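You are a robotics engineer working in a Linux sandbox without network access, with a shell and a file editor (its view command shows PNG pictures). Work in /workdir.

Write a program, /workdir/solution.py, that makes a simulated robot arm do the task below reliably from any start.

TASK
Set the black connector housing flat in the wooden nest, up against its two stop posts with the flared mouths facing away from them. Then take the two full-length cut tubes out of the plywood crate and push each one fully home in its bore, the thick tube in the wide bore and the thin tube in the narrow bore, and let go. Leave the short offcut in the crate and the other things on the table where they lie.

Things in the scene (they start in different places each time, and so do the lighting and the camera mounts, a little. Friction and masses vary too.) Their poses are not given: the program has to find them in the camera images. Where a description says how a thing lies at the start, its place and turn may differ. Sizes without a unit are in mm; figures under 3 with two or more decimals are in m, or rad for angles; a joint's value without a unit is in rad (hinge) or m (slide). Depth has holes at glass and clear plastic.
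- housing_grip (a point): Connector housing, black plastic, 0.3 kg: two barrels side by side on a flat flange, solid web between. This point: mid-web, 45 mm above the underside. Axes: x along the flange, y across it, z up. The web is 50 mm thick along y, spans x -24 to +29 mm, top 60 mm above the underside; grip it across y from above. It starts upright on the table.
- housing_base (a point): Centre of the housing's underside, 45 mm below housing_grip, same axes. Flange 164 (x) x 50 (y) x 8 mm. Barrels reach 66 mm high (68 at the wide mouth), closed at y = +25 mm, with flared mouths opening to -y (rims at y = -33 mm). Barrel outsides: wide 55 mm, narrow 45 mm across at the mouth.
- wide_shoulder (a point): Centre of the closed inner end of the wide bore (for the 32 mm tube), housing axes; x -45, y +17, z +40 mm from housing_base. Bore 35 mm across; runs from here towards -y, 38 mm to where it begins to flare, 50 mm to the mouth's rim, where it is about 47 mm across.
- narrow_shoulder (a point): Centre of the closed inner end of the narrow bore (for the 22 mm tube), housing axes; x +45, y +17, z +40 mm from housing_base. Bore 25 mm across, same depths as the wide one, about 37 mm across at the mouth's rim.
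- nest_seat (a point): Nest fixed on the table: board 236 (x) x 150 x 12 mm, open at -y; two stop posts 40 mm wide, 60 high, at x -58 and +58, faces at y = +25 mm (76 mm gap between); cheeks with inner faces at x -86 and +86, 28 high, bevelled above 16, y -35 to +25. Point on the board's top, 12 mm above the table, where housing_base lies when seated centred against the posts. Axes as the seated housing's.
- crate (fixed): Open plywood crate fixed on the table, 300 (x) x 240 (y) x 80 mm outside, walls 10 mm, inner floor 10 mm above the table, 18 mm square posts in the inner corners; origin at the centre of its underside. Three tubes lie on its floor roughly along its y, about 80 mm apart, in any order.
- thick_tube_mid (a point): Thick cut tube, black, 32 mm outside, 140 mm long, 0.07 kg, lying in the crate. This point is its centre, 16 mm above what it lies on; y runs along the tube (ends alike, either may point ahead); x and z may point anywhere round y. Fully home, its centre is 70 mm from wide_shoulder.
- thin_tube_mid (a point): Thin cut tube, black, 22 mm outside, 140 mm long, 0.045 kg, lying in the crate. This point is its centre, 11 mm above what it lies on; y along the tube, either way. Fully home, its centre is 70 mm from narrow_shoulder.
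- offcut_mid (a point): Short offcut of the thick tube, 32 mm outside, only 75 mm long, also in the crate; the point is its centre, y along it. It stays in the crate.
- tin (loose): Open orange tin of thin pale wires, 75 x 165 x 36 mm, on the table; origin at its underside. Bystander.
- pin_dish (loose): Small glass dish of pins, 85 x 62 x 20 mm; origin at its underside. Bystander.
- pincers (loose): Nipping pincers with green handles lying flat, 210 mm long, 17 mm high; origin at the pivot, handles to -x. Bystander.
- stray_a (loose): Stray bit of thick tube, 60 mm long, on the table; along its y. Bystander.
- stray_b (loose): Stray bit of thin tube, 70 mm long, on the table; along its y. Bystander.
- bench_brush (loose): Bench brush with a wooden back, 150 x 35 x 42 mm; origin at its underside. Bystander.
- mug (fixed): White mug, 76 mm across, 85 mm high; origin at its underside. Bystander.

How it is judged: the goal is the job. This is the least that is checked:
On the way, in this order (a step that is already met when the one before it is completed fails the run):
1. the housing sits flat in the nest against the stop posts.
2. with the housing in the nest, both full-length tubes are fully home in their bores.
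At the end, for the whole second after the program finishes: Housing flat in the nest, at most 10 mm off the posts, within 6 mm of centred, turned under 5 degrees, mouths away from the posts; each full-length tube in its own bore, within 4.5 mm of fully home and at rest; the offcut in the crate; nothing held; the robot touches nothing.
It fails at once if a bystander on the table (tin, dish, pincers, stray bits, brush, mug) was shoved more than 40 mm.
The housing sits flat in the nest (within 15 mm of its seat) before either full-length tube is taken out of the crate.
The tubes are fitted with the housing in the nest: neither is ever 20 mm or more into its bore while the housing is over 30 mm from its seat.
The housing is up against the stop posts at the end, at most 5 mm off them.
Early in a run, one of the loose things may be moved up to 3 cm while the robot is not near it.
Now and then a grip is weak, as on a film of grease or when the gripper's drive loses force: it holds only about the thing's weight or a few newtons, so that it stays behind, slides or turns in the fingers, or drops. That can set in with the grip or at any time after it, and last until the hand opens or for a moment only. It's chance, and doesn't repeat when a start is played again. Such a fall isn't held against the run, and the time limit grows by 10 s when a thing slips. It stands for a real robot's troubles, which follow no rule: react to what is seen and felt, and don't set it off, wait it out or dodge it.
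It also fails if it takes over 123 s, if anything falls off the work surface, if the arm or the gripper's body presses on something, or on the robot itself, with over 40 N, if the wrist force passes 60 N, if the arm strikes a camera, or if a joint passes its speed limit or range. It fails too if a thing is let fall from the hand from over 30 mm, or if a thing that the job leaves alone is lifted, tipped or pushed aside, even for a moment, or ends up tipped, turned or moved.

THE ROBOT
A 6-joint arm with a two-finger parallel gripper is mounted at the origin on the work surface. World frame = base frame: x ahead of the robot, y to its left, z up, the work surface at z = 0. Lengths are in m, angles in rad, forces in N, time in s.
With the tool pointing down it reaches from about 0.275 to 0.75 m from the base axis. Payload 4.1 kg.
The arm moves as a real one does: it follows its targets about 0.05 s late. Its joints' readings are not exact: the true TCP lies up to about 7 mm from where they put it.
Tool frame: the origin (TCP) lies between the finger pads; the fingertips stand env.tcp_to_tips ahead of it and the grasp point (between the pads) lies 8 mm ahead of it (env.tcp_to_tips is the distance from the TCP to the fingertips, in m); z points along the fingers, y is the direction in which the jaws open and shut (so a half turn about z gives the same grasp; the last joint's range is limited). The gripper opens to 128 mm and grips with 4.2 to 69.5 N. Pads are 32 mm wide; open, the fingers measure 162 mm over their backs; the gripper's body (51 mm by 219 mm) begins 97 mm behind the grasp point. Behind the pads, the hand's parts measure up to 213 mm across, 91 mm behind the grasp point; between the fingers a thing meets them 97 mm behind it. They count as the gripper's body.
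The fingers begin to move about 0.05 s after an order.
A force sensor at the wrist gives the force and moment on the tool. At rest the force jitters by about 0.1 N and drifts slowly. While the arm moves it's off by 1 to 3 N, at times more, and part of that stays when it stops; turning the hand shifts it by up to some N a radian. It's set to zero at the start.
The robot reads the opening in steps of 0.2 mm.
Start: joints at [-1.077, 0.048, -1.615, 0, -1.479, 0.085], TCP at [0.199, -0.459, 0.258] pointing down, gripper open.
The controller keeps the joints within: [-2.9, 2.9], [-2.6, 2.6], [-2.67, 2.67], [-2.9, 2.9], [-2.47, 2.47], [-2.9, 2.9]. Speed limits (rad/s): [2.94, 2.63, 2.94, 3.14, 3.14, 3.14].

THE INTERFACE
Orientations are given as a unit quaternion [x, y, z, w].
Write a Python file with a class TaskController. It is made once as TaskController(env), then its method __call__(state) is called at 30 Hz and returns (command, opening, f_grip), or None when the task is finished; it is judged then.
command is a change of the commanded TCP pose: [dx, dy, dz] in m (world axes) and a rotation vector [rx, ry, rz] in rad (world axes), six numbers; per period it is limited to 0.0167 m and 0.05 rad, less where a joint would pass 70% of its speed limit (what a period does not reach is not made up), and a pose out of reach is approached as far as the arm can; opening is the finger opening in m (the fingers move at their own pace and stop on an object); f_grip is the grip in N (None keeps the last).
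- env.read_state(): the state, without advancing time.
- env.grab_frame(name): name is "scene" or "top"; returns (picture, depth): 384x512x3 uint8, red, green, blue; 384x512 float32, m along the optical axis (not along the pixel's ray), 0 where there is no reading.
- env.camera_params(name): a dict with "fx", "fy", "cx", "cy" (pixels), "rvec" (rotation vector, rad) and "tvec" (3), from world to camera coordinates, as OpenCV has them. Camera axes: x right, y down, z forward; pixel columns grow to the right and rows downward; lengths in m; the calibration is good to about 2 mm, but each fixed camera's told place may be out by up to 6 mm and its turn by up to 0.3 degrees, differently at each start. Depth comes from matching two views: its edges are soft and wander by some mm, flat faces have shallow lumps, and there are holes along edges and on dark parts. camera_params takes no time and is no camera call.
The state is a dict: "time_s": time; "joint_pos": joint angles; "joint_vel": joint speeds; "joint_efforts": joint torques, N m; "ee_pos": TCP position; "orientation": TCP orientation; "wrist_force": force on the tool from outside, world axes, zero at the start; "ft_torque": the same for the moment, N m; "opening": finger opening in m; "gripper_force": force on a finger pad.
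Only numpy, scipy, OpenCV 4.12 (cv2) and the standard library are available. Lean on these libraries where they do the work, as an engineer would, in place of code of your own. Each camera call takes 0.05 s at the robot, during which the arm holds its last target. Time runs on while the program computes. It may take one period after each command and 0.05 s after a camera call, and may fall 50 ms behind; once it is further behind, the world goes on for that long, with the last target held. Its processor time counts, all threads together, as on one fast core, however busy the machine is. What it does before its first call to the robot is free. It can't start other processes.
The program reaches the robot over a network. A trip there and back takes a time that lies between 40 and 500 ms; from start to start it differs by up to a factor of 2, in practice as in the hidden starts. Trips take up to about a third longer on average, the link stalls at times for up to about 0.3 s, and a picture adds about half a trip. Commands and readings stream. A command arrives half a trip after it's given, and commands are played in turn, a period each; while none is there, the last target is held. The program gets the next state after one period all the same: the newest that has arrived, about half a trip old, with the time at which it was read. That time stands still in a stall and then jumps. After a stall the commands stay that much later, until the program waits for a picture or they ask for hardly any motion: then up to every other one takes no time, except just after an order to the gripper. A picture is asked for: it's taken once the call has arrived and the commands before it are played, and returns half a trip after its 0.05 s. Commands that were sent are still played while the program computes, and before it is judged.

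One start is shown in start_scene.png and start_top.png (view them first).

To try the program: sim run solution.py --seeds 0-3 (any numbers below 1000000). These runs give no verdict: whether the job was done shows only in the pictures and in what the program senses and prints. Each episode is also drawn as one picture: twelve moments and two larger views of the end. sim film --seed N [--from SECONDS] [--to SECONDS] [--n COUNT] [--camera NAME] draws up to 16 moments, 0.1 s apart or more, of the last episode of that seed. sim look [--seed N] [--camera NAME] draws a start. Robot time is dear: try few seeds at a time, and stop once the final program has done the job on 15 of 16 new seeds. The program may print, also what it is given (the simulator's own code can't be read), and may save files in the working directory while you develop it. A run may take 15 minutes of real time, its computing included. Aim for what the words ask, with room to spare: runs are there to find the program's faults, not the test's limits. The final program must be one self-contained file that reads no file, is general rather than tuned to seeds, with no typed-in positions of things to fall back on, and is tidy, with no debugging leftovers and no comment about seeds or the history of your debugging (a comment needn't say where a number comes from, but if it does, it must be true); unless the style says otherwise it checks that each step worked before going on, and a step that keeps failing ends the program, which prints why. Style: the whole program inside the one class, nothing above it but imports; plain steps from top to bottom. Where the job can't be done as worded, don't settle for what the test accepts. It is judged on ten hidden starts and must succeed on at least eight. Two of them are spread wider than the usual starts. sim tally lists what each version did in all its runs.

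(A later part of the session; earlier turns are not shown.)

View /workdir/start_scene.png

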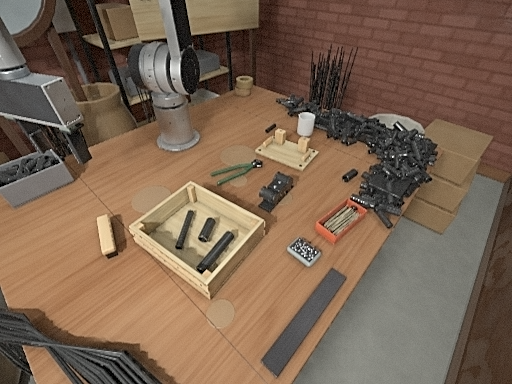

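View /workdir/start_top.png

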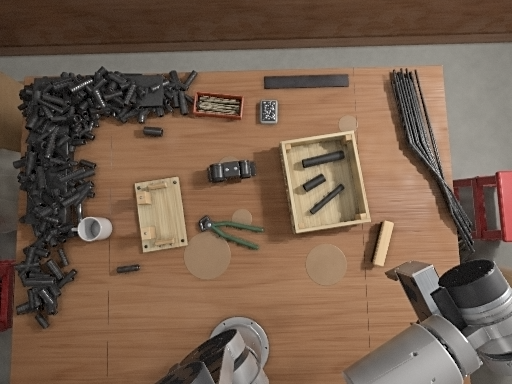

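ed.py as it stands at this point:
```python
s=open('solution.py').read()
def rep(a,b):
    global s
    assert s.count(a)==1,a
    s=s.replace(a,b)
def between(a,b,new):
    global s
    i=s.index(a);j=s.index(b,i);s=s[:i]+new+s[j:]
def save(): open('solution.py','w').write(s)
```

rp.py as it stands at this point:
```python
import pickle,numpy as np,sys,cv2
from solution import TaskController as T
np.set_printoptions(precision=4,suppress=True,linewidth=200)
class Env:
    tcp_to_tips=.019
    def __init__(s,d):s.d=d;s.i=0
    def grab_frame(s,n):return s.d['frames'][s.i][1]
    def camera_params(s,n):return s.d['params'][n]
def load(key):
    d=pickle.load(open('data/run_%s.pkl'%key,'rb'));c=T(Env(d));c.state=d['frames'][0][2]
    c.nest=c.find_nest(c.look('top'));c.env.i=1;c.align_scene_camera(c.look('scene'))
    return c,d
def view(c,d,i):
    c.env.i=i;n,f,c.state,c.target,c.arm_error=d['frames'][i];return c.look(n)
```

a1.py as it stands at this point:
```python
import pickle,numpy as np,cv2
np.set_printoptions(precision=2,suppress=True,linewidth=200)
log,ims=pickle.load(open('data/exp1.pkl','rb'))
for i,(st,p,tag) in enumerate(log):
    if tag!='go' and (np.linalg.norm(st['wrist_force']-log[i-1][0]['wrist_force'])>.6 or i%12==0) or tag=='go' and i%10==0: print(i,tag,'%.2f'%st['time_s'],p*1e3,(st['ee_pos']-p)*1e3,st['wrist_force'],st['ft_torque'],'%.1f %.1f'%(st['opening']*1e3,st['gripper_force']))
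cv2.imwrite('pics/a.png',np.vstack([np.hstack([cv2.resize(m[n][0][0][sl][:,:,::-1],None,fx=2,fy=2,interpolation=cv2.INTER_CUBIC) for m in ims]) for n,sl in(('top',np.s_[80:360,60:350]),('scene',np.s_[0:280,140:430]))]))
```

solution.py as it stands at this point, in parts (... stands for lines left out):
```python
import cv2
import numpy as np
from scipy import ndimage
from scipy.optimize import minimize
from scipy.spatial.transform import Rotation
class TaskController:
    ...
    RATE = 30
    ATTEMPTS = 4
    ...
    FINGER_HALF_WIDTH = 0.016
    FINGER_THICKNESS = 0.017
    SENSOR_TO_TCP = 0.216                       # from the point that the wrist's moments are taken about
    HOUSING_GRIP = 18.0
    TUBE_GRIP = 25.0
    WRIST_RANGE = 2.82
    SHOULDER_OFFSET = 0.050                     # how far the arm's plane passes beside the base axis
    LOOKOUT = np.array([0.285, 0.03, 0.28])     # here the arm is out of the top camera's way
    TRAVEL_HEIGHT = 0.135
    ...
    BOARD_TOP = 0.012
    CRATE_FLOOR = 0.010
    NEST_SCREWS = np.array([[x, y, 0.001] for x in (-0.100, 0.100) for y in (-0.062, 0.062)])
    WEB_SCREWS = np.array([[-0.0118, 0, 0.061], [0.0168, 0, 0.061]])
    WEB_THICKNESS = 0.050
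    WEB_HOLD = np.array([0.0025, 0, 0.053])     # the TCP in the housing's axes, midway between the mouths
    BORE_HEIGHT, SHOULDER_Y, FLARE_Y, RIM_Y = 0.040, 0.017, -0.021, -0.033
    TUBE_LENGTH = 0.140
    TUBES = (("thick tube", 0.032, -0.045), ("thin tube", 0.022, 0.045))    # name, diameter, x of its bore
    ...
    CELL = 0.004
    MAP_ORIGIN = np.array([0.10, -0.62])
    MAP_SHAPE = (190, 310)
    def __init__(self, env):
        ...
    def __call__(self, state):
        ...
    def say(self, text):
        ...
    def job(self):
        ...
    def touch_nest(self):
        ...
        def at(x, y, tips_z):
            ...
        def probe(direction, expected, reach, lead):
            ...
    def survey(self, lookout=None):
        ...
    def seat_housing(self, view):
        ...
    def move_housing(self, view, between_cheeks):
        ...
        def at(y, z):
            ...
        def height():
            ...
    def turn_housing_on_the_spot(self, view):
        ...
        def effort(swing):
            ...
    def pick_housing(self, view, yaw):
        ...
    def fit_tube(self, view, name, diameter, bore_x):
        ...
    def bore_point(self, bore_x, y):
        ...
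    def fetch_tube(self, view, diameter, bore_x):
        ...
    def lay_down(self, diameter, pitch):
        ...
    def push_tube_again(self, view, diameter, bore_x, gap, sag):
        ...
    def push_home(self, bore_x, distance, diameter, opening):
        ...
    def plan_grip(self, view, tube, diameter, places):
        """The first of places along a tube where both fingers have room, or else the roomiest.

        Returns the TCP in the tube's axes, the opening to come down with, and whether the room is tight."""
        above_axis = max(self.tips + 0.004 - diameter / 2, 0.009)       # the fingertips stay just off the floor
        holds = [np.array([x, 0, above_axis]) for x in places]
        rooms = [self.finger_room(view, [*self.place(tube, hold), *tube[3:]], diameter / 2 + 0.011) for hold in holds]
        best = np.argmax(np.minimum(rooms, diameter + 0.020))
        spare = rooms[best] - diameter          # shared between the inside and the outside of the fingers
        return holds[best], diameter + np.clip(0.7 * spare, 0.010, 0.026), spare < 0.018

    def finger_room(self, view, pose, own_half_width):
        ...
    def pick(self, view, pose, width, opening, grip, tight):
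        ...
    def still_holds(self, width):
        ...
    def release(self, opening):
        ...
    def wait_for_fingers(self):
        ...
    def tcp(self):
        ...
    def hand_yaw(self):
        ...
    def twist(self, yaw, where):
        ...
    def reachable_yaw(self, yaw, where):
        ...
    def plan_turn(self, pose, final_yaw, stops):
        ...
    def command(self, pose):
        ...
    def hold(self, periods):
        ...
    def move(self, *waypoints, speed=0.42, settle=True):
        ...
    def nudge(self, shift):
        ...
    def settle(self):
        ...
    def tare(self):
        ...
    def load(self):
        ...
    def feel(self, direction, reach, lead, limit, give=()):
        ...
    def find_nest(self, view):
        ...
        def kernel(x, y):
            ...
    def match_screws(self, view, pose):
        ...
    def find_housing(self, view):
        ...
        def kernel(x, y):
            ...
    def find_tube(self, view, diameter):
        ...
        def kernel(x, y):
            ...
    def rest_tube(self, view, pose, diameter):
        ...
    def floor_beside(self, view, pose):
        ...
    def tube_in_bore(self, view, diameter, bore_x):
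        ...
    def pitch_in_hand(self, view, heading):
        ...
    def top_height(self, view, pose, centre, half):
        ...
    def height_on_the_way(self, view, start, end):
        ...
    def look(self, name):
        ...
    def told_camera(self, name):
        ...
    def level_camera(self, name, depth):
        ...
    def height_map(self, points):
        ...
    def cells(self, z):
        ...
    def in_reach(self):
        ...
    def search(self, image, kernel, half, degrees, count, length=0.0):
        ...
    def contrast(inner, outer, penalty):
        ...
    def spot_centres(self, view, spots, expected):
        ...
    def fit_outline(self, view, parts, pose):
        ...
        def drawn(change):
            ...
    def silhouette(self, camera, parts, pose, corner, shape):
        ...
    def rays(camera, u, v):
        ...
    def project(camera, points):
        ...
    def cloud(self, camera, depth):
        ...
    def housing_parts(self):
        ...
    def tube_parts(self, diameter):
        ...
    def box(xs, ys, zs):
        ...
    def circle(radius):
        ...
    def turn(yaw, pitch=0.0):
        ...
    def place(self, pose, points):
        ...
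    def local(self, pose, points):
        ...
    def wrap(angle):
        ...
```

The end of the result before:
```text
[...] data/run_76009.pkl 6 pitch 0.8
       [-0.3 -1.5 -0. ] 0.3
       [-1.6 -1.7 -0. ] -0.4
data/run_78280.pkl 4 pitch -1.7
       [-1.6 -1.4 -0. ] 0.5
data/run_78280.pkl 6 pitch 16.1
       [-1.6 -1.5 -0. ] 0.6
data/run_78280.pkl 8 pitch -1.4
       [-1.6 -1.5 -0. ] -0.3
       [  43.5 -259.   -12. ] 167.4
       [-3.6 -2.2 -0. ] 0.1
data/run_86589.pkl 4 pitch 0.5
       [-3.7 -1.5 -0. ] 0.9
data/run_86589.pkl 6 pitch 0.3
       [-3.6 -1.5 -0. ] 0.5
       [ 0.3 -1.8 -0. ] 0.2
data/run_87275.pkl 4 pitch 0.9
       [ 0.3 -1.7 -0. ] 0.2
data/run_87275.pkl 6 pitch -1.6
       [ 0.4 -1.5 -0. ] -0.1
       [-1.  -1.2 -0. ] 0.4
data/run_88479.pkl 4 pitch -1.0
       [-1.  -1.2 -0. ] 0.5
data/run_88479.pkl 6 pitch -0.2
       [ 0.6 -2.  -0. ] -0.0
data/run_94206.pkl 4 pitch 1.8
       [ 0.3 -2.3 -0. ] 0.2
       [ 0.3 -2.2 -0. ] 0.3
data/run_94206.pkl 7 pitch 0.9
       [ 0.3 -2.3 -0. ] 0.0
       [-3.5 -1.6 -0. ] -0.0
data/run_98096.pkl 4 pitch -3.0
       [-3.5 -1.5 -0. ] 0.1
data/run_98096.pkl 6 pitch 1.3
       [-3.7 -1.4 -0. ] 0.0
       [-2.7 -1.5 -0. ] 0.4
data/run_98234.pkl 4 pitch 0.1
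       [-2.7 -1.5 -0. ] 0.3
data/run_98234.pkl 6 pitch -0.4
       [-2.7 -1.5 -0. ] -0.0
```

```bash
cd /workdir && cat > t23.py <<'E'
exec(open('t19.py').read().split('for f in')[0])
ims=[]
for f,j in(('cap2_79555',0),('cap2_97768',0),('cap2_71930',1),('cap_1799223386393',1),('cap2_90437',1)):
  d=pickle.load(open('data/%s.pkl'%f,'rb'));col=[]
  for i in(0,1):
    c=T(Env(d,i));c.nest=c.find_nest(c.look('top'));v=c.look('top');dm=(.032,.022)[j];t=c.find_tube(v,dm)
    print(f,i,[round(1000*(c.finger_room(v,[*c.place(t,[x,0,max(.023-dm/2,.009)]),*t[3:]],dm/2+.011)-dm)) for x in(-.033,-.021,-.009,.009,.021,.033)])
    g=np.stack(np.meshgrid(np.arange(-.1,.1,.001),np.arange(-.1,.1,.001),[0]),-1)[:,:,0];W=c.place(t,g)
    ij=((W[...,:2]-c.MAP_ORIGIN)/.004).astype('f4');H=cv2.remap(v['heights'],ij[...,1],ij[...,0],0)
    col.append(cv2.applyColorMap(np.clip(H*3000,0,255).astype('u1'),cv2.COLORMAP_TURBO))
  col.append(cv2.remap(d['top'][1][0][...,::-1].copy(),c.project(v['camera'],W).astype('f4'),None,1));ims.append(np.vstack(col))
cv2.imwrite('pics/a.png',cv2.resize(np.hstack(ims),None,fx=1.4,fy=1.4))
E
python3 t23.py
```

View /workdir/pics/a.png

```text
cap2_79555 0 [16, 16, 16, 30, 60, 82]
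cap2_79555 1 [24, 24, 24, 37, 61, 80]
cap2_97768 0 [14, 14, 14, 19, 39, 82]
cap2_97768 1 [16, 16, 16, 20, 31, 64]
cap2_71930 0 [30, 30, 30, 32, 34, 41]
cap2_71930 1 [23, 19, 19, 22, 43, 50]
cap_1799223386393 0 [20, 20, 24, 30, 34, 38]
cap_1799223386393 1 [18, 18, 18, 25, 37, 41]
cap2_90437 0 [41, 42, 44, 44, 49, 49]
cap2_90437 1 [39, 43, -16, -16, -16, 50]
```

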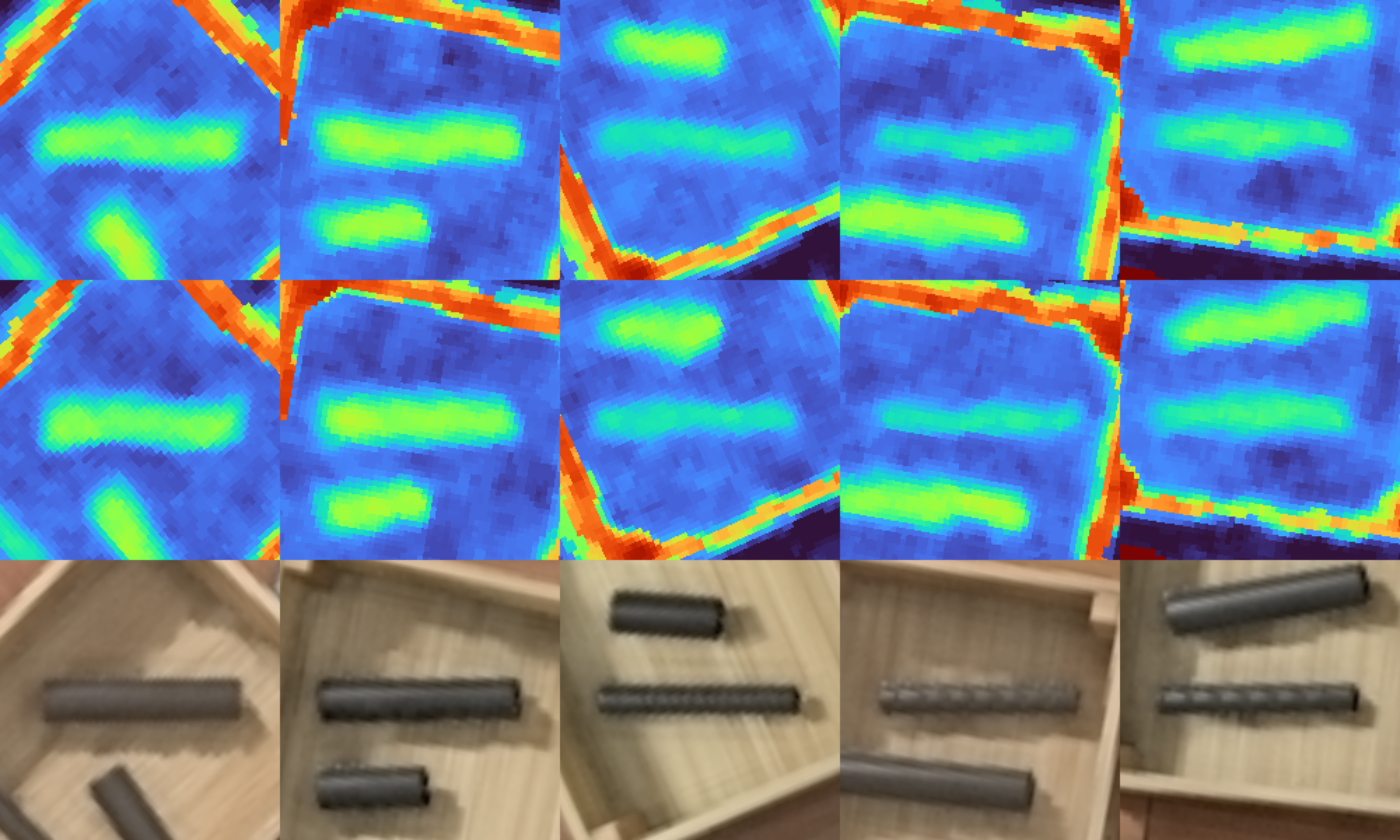

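```bash
cd /workdir && python3 - <<'E'
from ed import rep,between,save
rep("diameter / 2 + 0.011) for hold","diameter / 2 + 0.014) for hold")
rep("best = np.argmax(np.minimum(rooms, diameter + 0.020))","best = np.argmax(np.minimum(rooms, diameter + 0.020) - 0.001 * np.arange(len(rooms)))")
save()
E
ls -tr data/cap2_* | awk '{print NR-3+300, $0}' | grep -E "79555|97768|90090|79747|88479"; sim run solution.py --seeds 206,209,334
```

```text
298 data/cap2_79747.pkl
299 data/cap2_88479.pkl
311 data/cap2_97768.pkl
319 data/cap2_79555.pkl
335 data/cap2_90090.pkl
seed 206: ran (76.53 s, 1.06 s of it while the program computed)
  peaks (forces smoothed over 0.04 s; joint_speed as a share of its limit): {'wrist_N': 23.81, 'joint_speed': 0.48}
  printed:
     16.0 s: touched the nest; the arm reads [0.4 1.8 2.8] mm off the camera
     18.8 s: the housing is 43.5, -258.9, -12.0 mm and 167.3 deg off its seat
     18.8 s: turning the housing by -13 deg on the spot first
     29.3 s: the housing is 43.2, -260.2, -12.0 mm and 153.4 deg off its seat
     50.4 s: the housing is -2.8, -1.3, -0.0 mm and -0.4 deg off its seat
     66.1 s: the push stopped +4.4 mm from where home should be
     69.3 s: the housing is -2.9, -1.2, -0.0 mm and 0.8 deg off its seat
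     69.3 s: the thick tube looks 3.1 mm from home
     75.0 s: giving up: the 22 mm tube is nowhere to be seen
seed 209: ran (99.22 s, 1.07 s of it while the program computed)
  peaks (forces smoothed over 0.04 s; joint_speed as a share of its limit): {'wrist_N': 22.95, 'joint_speed': 0.56}
  printed:
     18.2 s: touched the nest; the arm reads [1.  7.5 2.2] mm off the camera
     20.9 s: the housing is 137.4, -304.5, -12.0 mm and -151.1 deg off its seat
     35.8 s: the housing met a cheek
     43.5 s: the housing is -0.8, -1.2, -0.0 mm and 0.7 deg off its seat
     58.3 s: the tube caught 24 mm from home
     61.7 s: the push ran out +10.6 mm from where home should be
     65.0 s: the housing is -1.8, -1.1, -0.0 mm and 0.3 deg off its seat
     65.0 s: the thick tube looks 2.1 mm from home
     72.7 s: the push stopped -0.9 mm from where home should be
     75.9 s: the housing is -3.4, -0.9, -0.0 mm and 1.1 deg off its seat
     75.9 s: the thick tube looks 2.2 mm from home
     90.4 s: the tube caught 30 mm from home
     94.2 s: the push stopped +5.4 mm from where home should be
     97.3 s: the housing is -4.3, -0.8, -0.0 mm and 0.4 deg off its seat
     97.3 s: the thin tube looks 3.7 mm from home
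     97.3 s: the thick tube looks 1.9 mm from home
     97.3 s: done
seed 334: ran (84.61 s, 1.03 s of it while the program computed)
  peaks (forces smoothed over 0.04 s; joint_speed as a share of its limit): {'wrist_N': 27.39, 'joint_speed': 0.56}
  printed:
     18.2 s: touched the nest; the arm reads [-1.   3.9  2.2] mm off the camera
     21.0 s: the housing is 45.6, -234.2, -12.0 mm and 105.2 deg off its seat
     41.3 s: the housing is -1.2, -1.9, -0.0 mm and -0.2 deg off its seat
     58.4 s: the push stopped +3.2 mm from where home should be
     61.6 s: the housing is -1.2, -1.7, -0.0 mm and 0.3 deg off its seat
     61.6 s: the thick tube looks -0.1 mm from home
     79.4 s: the push stopped +1.5 mm from where home should be
     82.6 s: the housing is -1.2, -1.7, -0.0 mm and 0.7 deg off its seat
     82.6 s: the thin tube looks 0.5 mm from home
     82.6 s: the thick tube looks 0.9 mm from home
     82.6 s: done
seed 206 drawn, picture: /workdir/pics/film_94_206.png
seed 209 drawn, picture: /workdir/pics/film_94_209.png
seed 334 drawn, picture: /workdir/pics/film_94_334.png
3 run
```

```bash
cd /workdir && cat solution.py devtail.py > dev.py; sim run dev.py --seeds 206 | tail -6; cat > t24.py <<'E'
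from rp import *
import rp
class V(T):
    def fit_outline(s,v,p,pose):
        r=super().fit_outline(v,p,pose);print('   ',pose,r);return r
    def search(s,image,*a,**k): r=super().search(image,*a,**k);s.im=image;s.r=r;return r
d=pickle.load(open('data/run_79747.pkl','rb'));c=V(Env(d));c.state=d['frames'][0][2];c.nest=c.find_nest(c.look('top'));ims=[]
for i in range(len(d['frames'])-2,len(d['frames'])):
    v=view(c,d,i);print(c.find_tube(v,.022))
    g=lambda a:cv2.cvtColor(cv2.resize(np.clip(a*255,0,255).astype('u1'),(512,384)),cv2.COLOR_GRAY2BGR)
    ims.append(np.hstack([d['frames'][i][1][0][...,::-1],g(v['black']),g(c.im[::-1,::-1])]))
cv2.imwrite('pics/a.png',np.vstack(ims))
E
python3 t24.py
```

View /workdir/pics/a.png

```text
    110.5 s: the thin tube looks 0.7 mm from home
    110.5 s: the thick tube looks 3.4 mm from home
    110.5 s: done
    KEY 79747
seed 206 drawn, picture: /workdir/pics/film_95_206.png
1 run
    [ 0.196   0.6     0.0328  0.2094 -0.282 ] (array([ 0.2389,  0.6027,  0.0328,  0.104 , -0.282 ]), np.float64(0.18482572719974538))
    [0.208  0.576  0.011  2.7227 0.    ] (array([0.2047, 0.584 , 0.011 , 2.5321, 0.    ]), np.float64(0.24831606747063273))
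    [ 0.38    0.456  -0.0013  2.0944  0.1812] (array([ 0.4005,  0.5003, -0.0013, -0.4672,  0.1812]), np.float64(0.34482838218680234))
None
    [ 0.18    0.604   0.0411  0.1047 -0.0919] (array([ 0.2006,  0.596 ,  0.0411,  0.0325, -0.0919]), np.float64(0.12547949305086492))
    [ 0.496   0.56    0.0461  1.9897 -0.3876] (array([ 0.5026,  0.5751,  0.0461,  2.0858, -0.3876]), np.float64(0.1407139768490055))
    [ 0.576   0.14    0.0409  1.6755 -0.3273] (array([ 0.5787,  0.136 ,  0.0409,  1.6219, -0.3273]), np.float64(0.21029099110421312))
None
```

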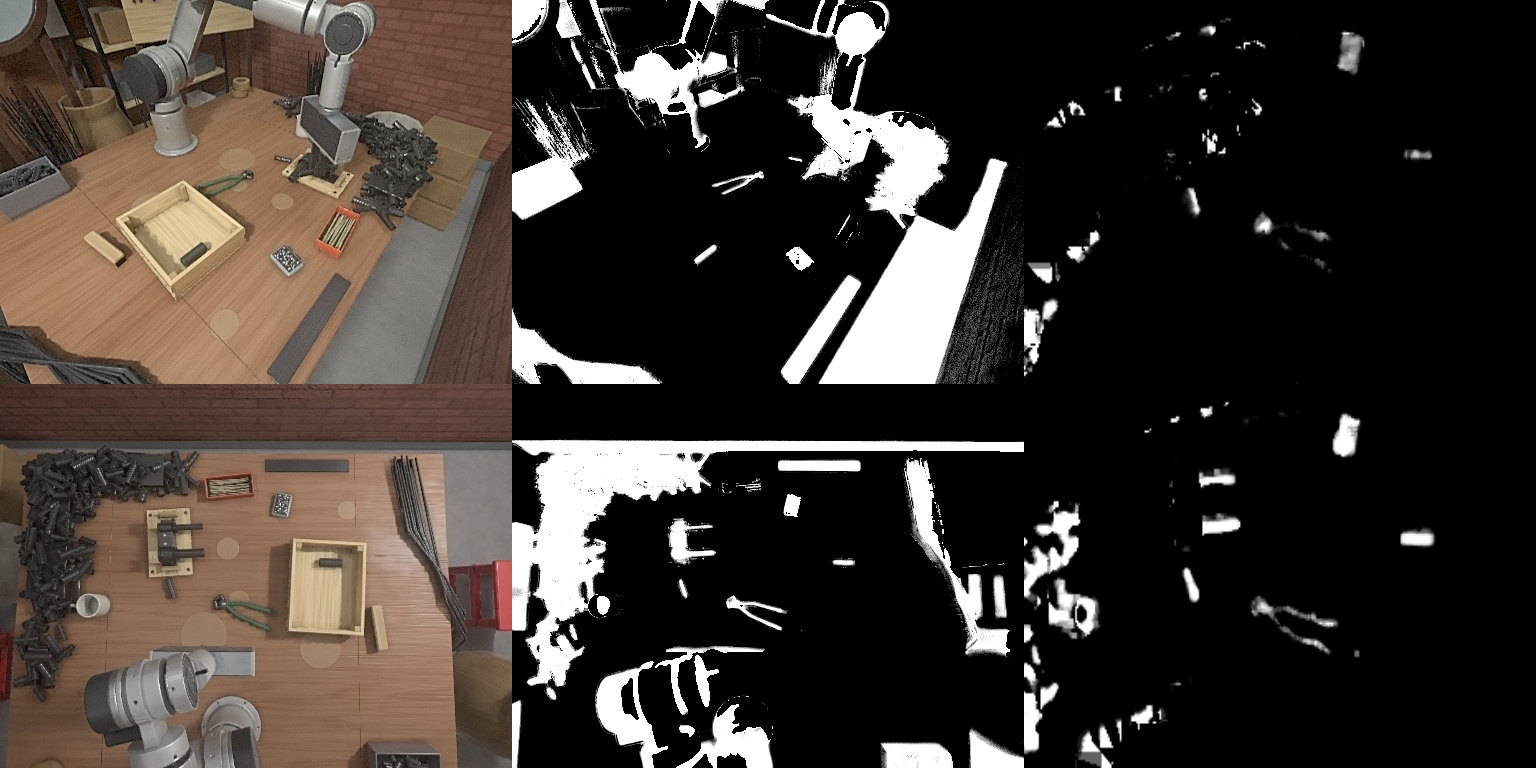

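```bash
cd /workdir && sed -i "s/for i in range(len(d\['frames'\])-2,len(d\['frames'\])):/print([(f[0],round(f[2]['time_s'])) for f in d['frames']])\nfor i in [i for i,f in enumerate(d['frames']) if f[0]=='top'][2:-1]:/" t24.py && python3 t24.py
```

View /workdir/pics/a.png

```text
[('top', 0), ('top', 19), ('top', 30), ('top', 51), ('scene', 60), ('top', 70), ('top', 81), ('top', 92), ('scene', 101), ('top', 111)]
    [ 0.4    -0.32    0.021   1.6755  0.    ] (array([ 0.3971, -0.3175,  0.021 ,  1.6892,  0.    ]), np.float64(0.3965198787751122))
    [ 0.68   -0.048   0.0465  2.7227 -0.042 ] (array([ 0.6753, -0.0401,  0.0465,  2.7974, -0.042 ]), np.float64(0.22246605747192955))
    [ 0.508   0.556   0.0446  1.9897 -0.4736] (array([ 0.5028,  0.5773,  0.0446,  2.1007, -0.4736]), np.float64(0.11813919590994035))
[ 0.3971 -0.3175  0.021   1.6892  0.    ]
    [ 0.4    -0.32    0.021   1.6755  0.    ] (array([ 0.3971, -0.3184,  0.021 ,  1.6814,  0.    ]), np.float64(0.3946544705881382))
    [ 0.468  -0.304   0.021   1.6755  0.    ] (array([ 0.4691, -0.3015,  0.021 ,  1.6072,  0.    ]), np.float64(0.5639361852868646))
    [ 0.508   0.548   0.0449  1.9897 -0.4376] (array([ 0.5141,  0.5468,  0.0449,  1.9961, -0.4376]), np.float64(0.05103808132541329))
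[ 0.4691 -0.3015  0.021   1.6072  0.    ]
    [ 0.58    0.528   0.032   1.885  -0.4641] (array([ 0.5667,  0.5508,  0.032 ,  2.0382, -0.4641]), np.float64(0.07996085794955107))
    [ 0.512   0.552   0.0415  1.885  -0.4021] (array([ 0.5132,  0.5486,  0.0415,  1.9575, -0.4021]), np.float64(0.045659313998355856))
    [ 0.576   0.144   0.0492  1.6755 -0.2167] (array([ 0.5777,  0.1519,  0.0492,  1.6724, -0.2167]), np.float64(0.17750418247270033))
None
    [ 0.504   0.552   0.0447  1.9897 -0.4536] (array([ 0.5083,  0.5748,  0.0447,  2.2025, -0.4536]), np.float64(0.13290540298869843))
    [ 0.18    0.604   0.0411  0.1047 -0.0454] (array([ 0.2   ,  0.5879,  0.0411, -0.1301, -0.0454]), np.float64(0.13022891375195794))
    [ 0.58    0.528   0.0326  1.885  -0.44  ] (array([ 0.5677,  0.5383,  0.0326,  2.1749, -0.44  ]), np.float64(0.07471245922909225))
None
    [ 0.468  -0.304   0.021   1.6755  0.    ] (array([ 0.4691, -0.3015,  0.021 ,  1.6069,  0.    ]), np.float64(0.5571569010590289))
    [ 0.576   0.14    0.0364  1.6755 -0.4343] (array([ 0.5789,  0.1364,  0.0364,  1.6279, -0.4343]), np.float64(0.21247114150878865))
    [ 0.58    0.528   0.0333  1.885  -0.5029] (array([ 0.5649,  0.5422,  0.0333,  2.2276, -0.5029]), np.float64(0.08099290312090897))
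[ 0.4691 -0.3015  0.021   1.6069  0.    ]
```

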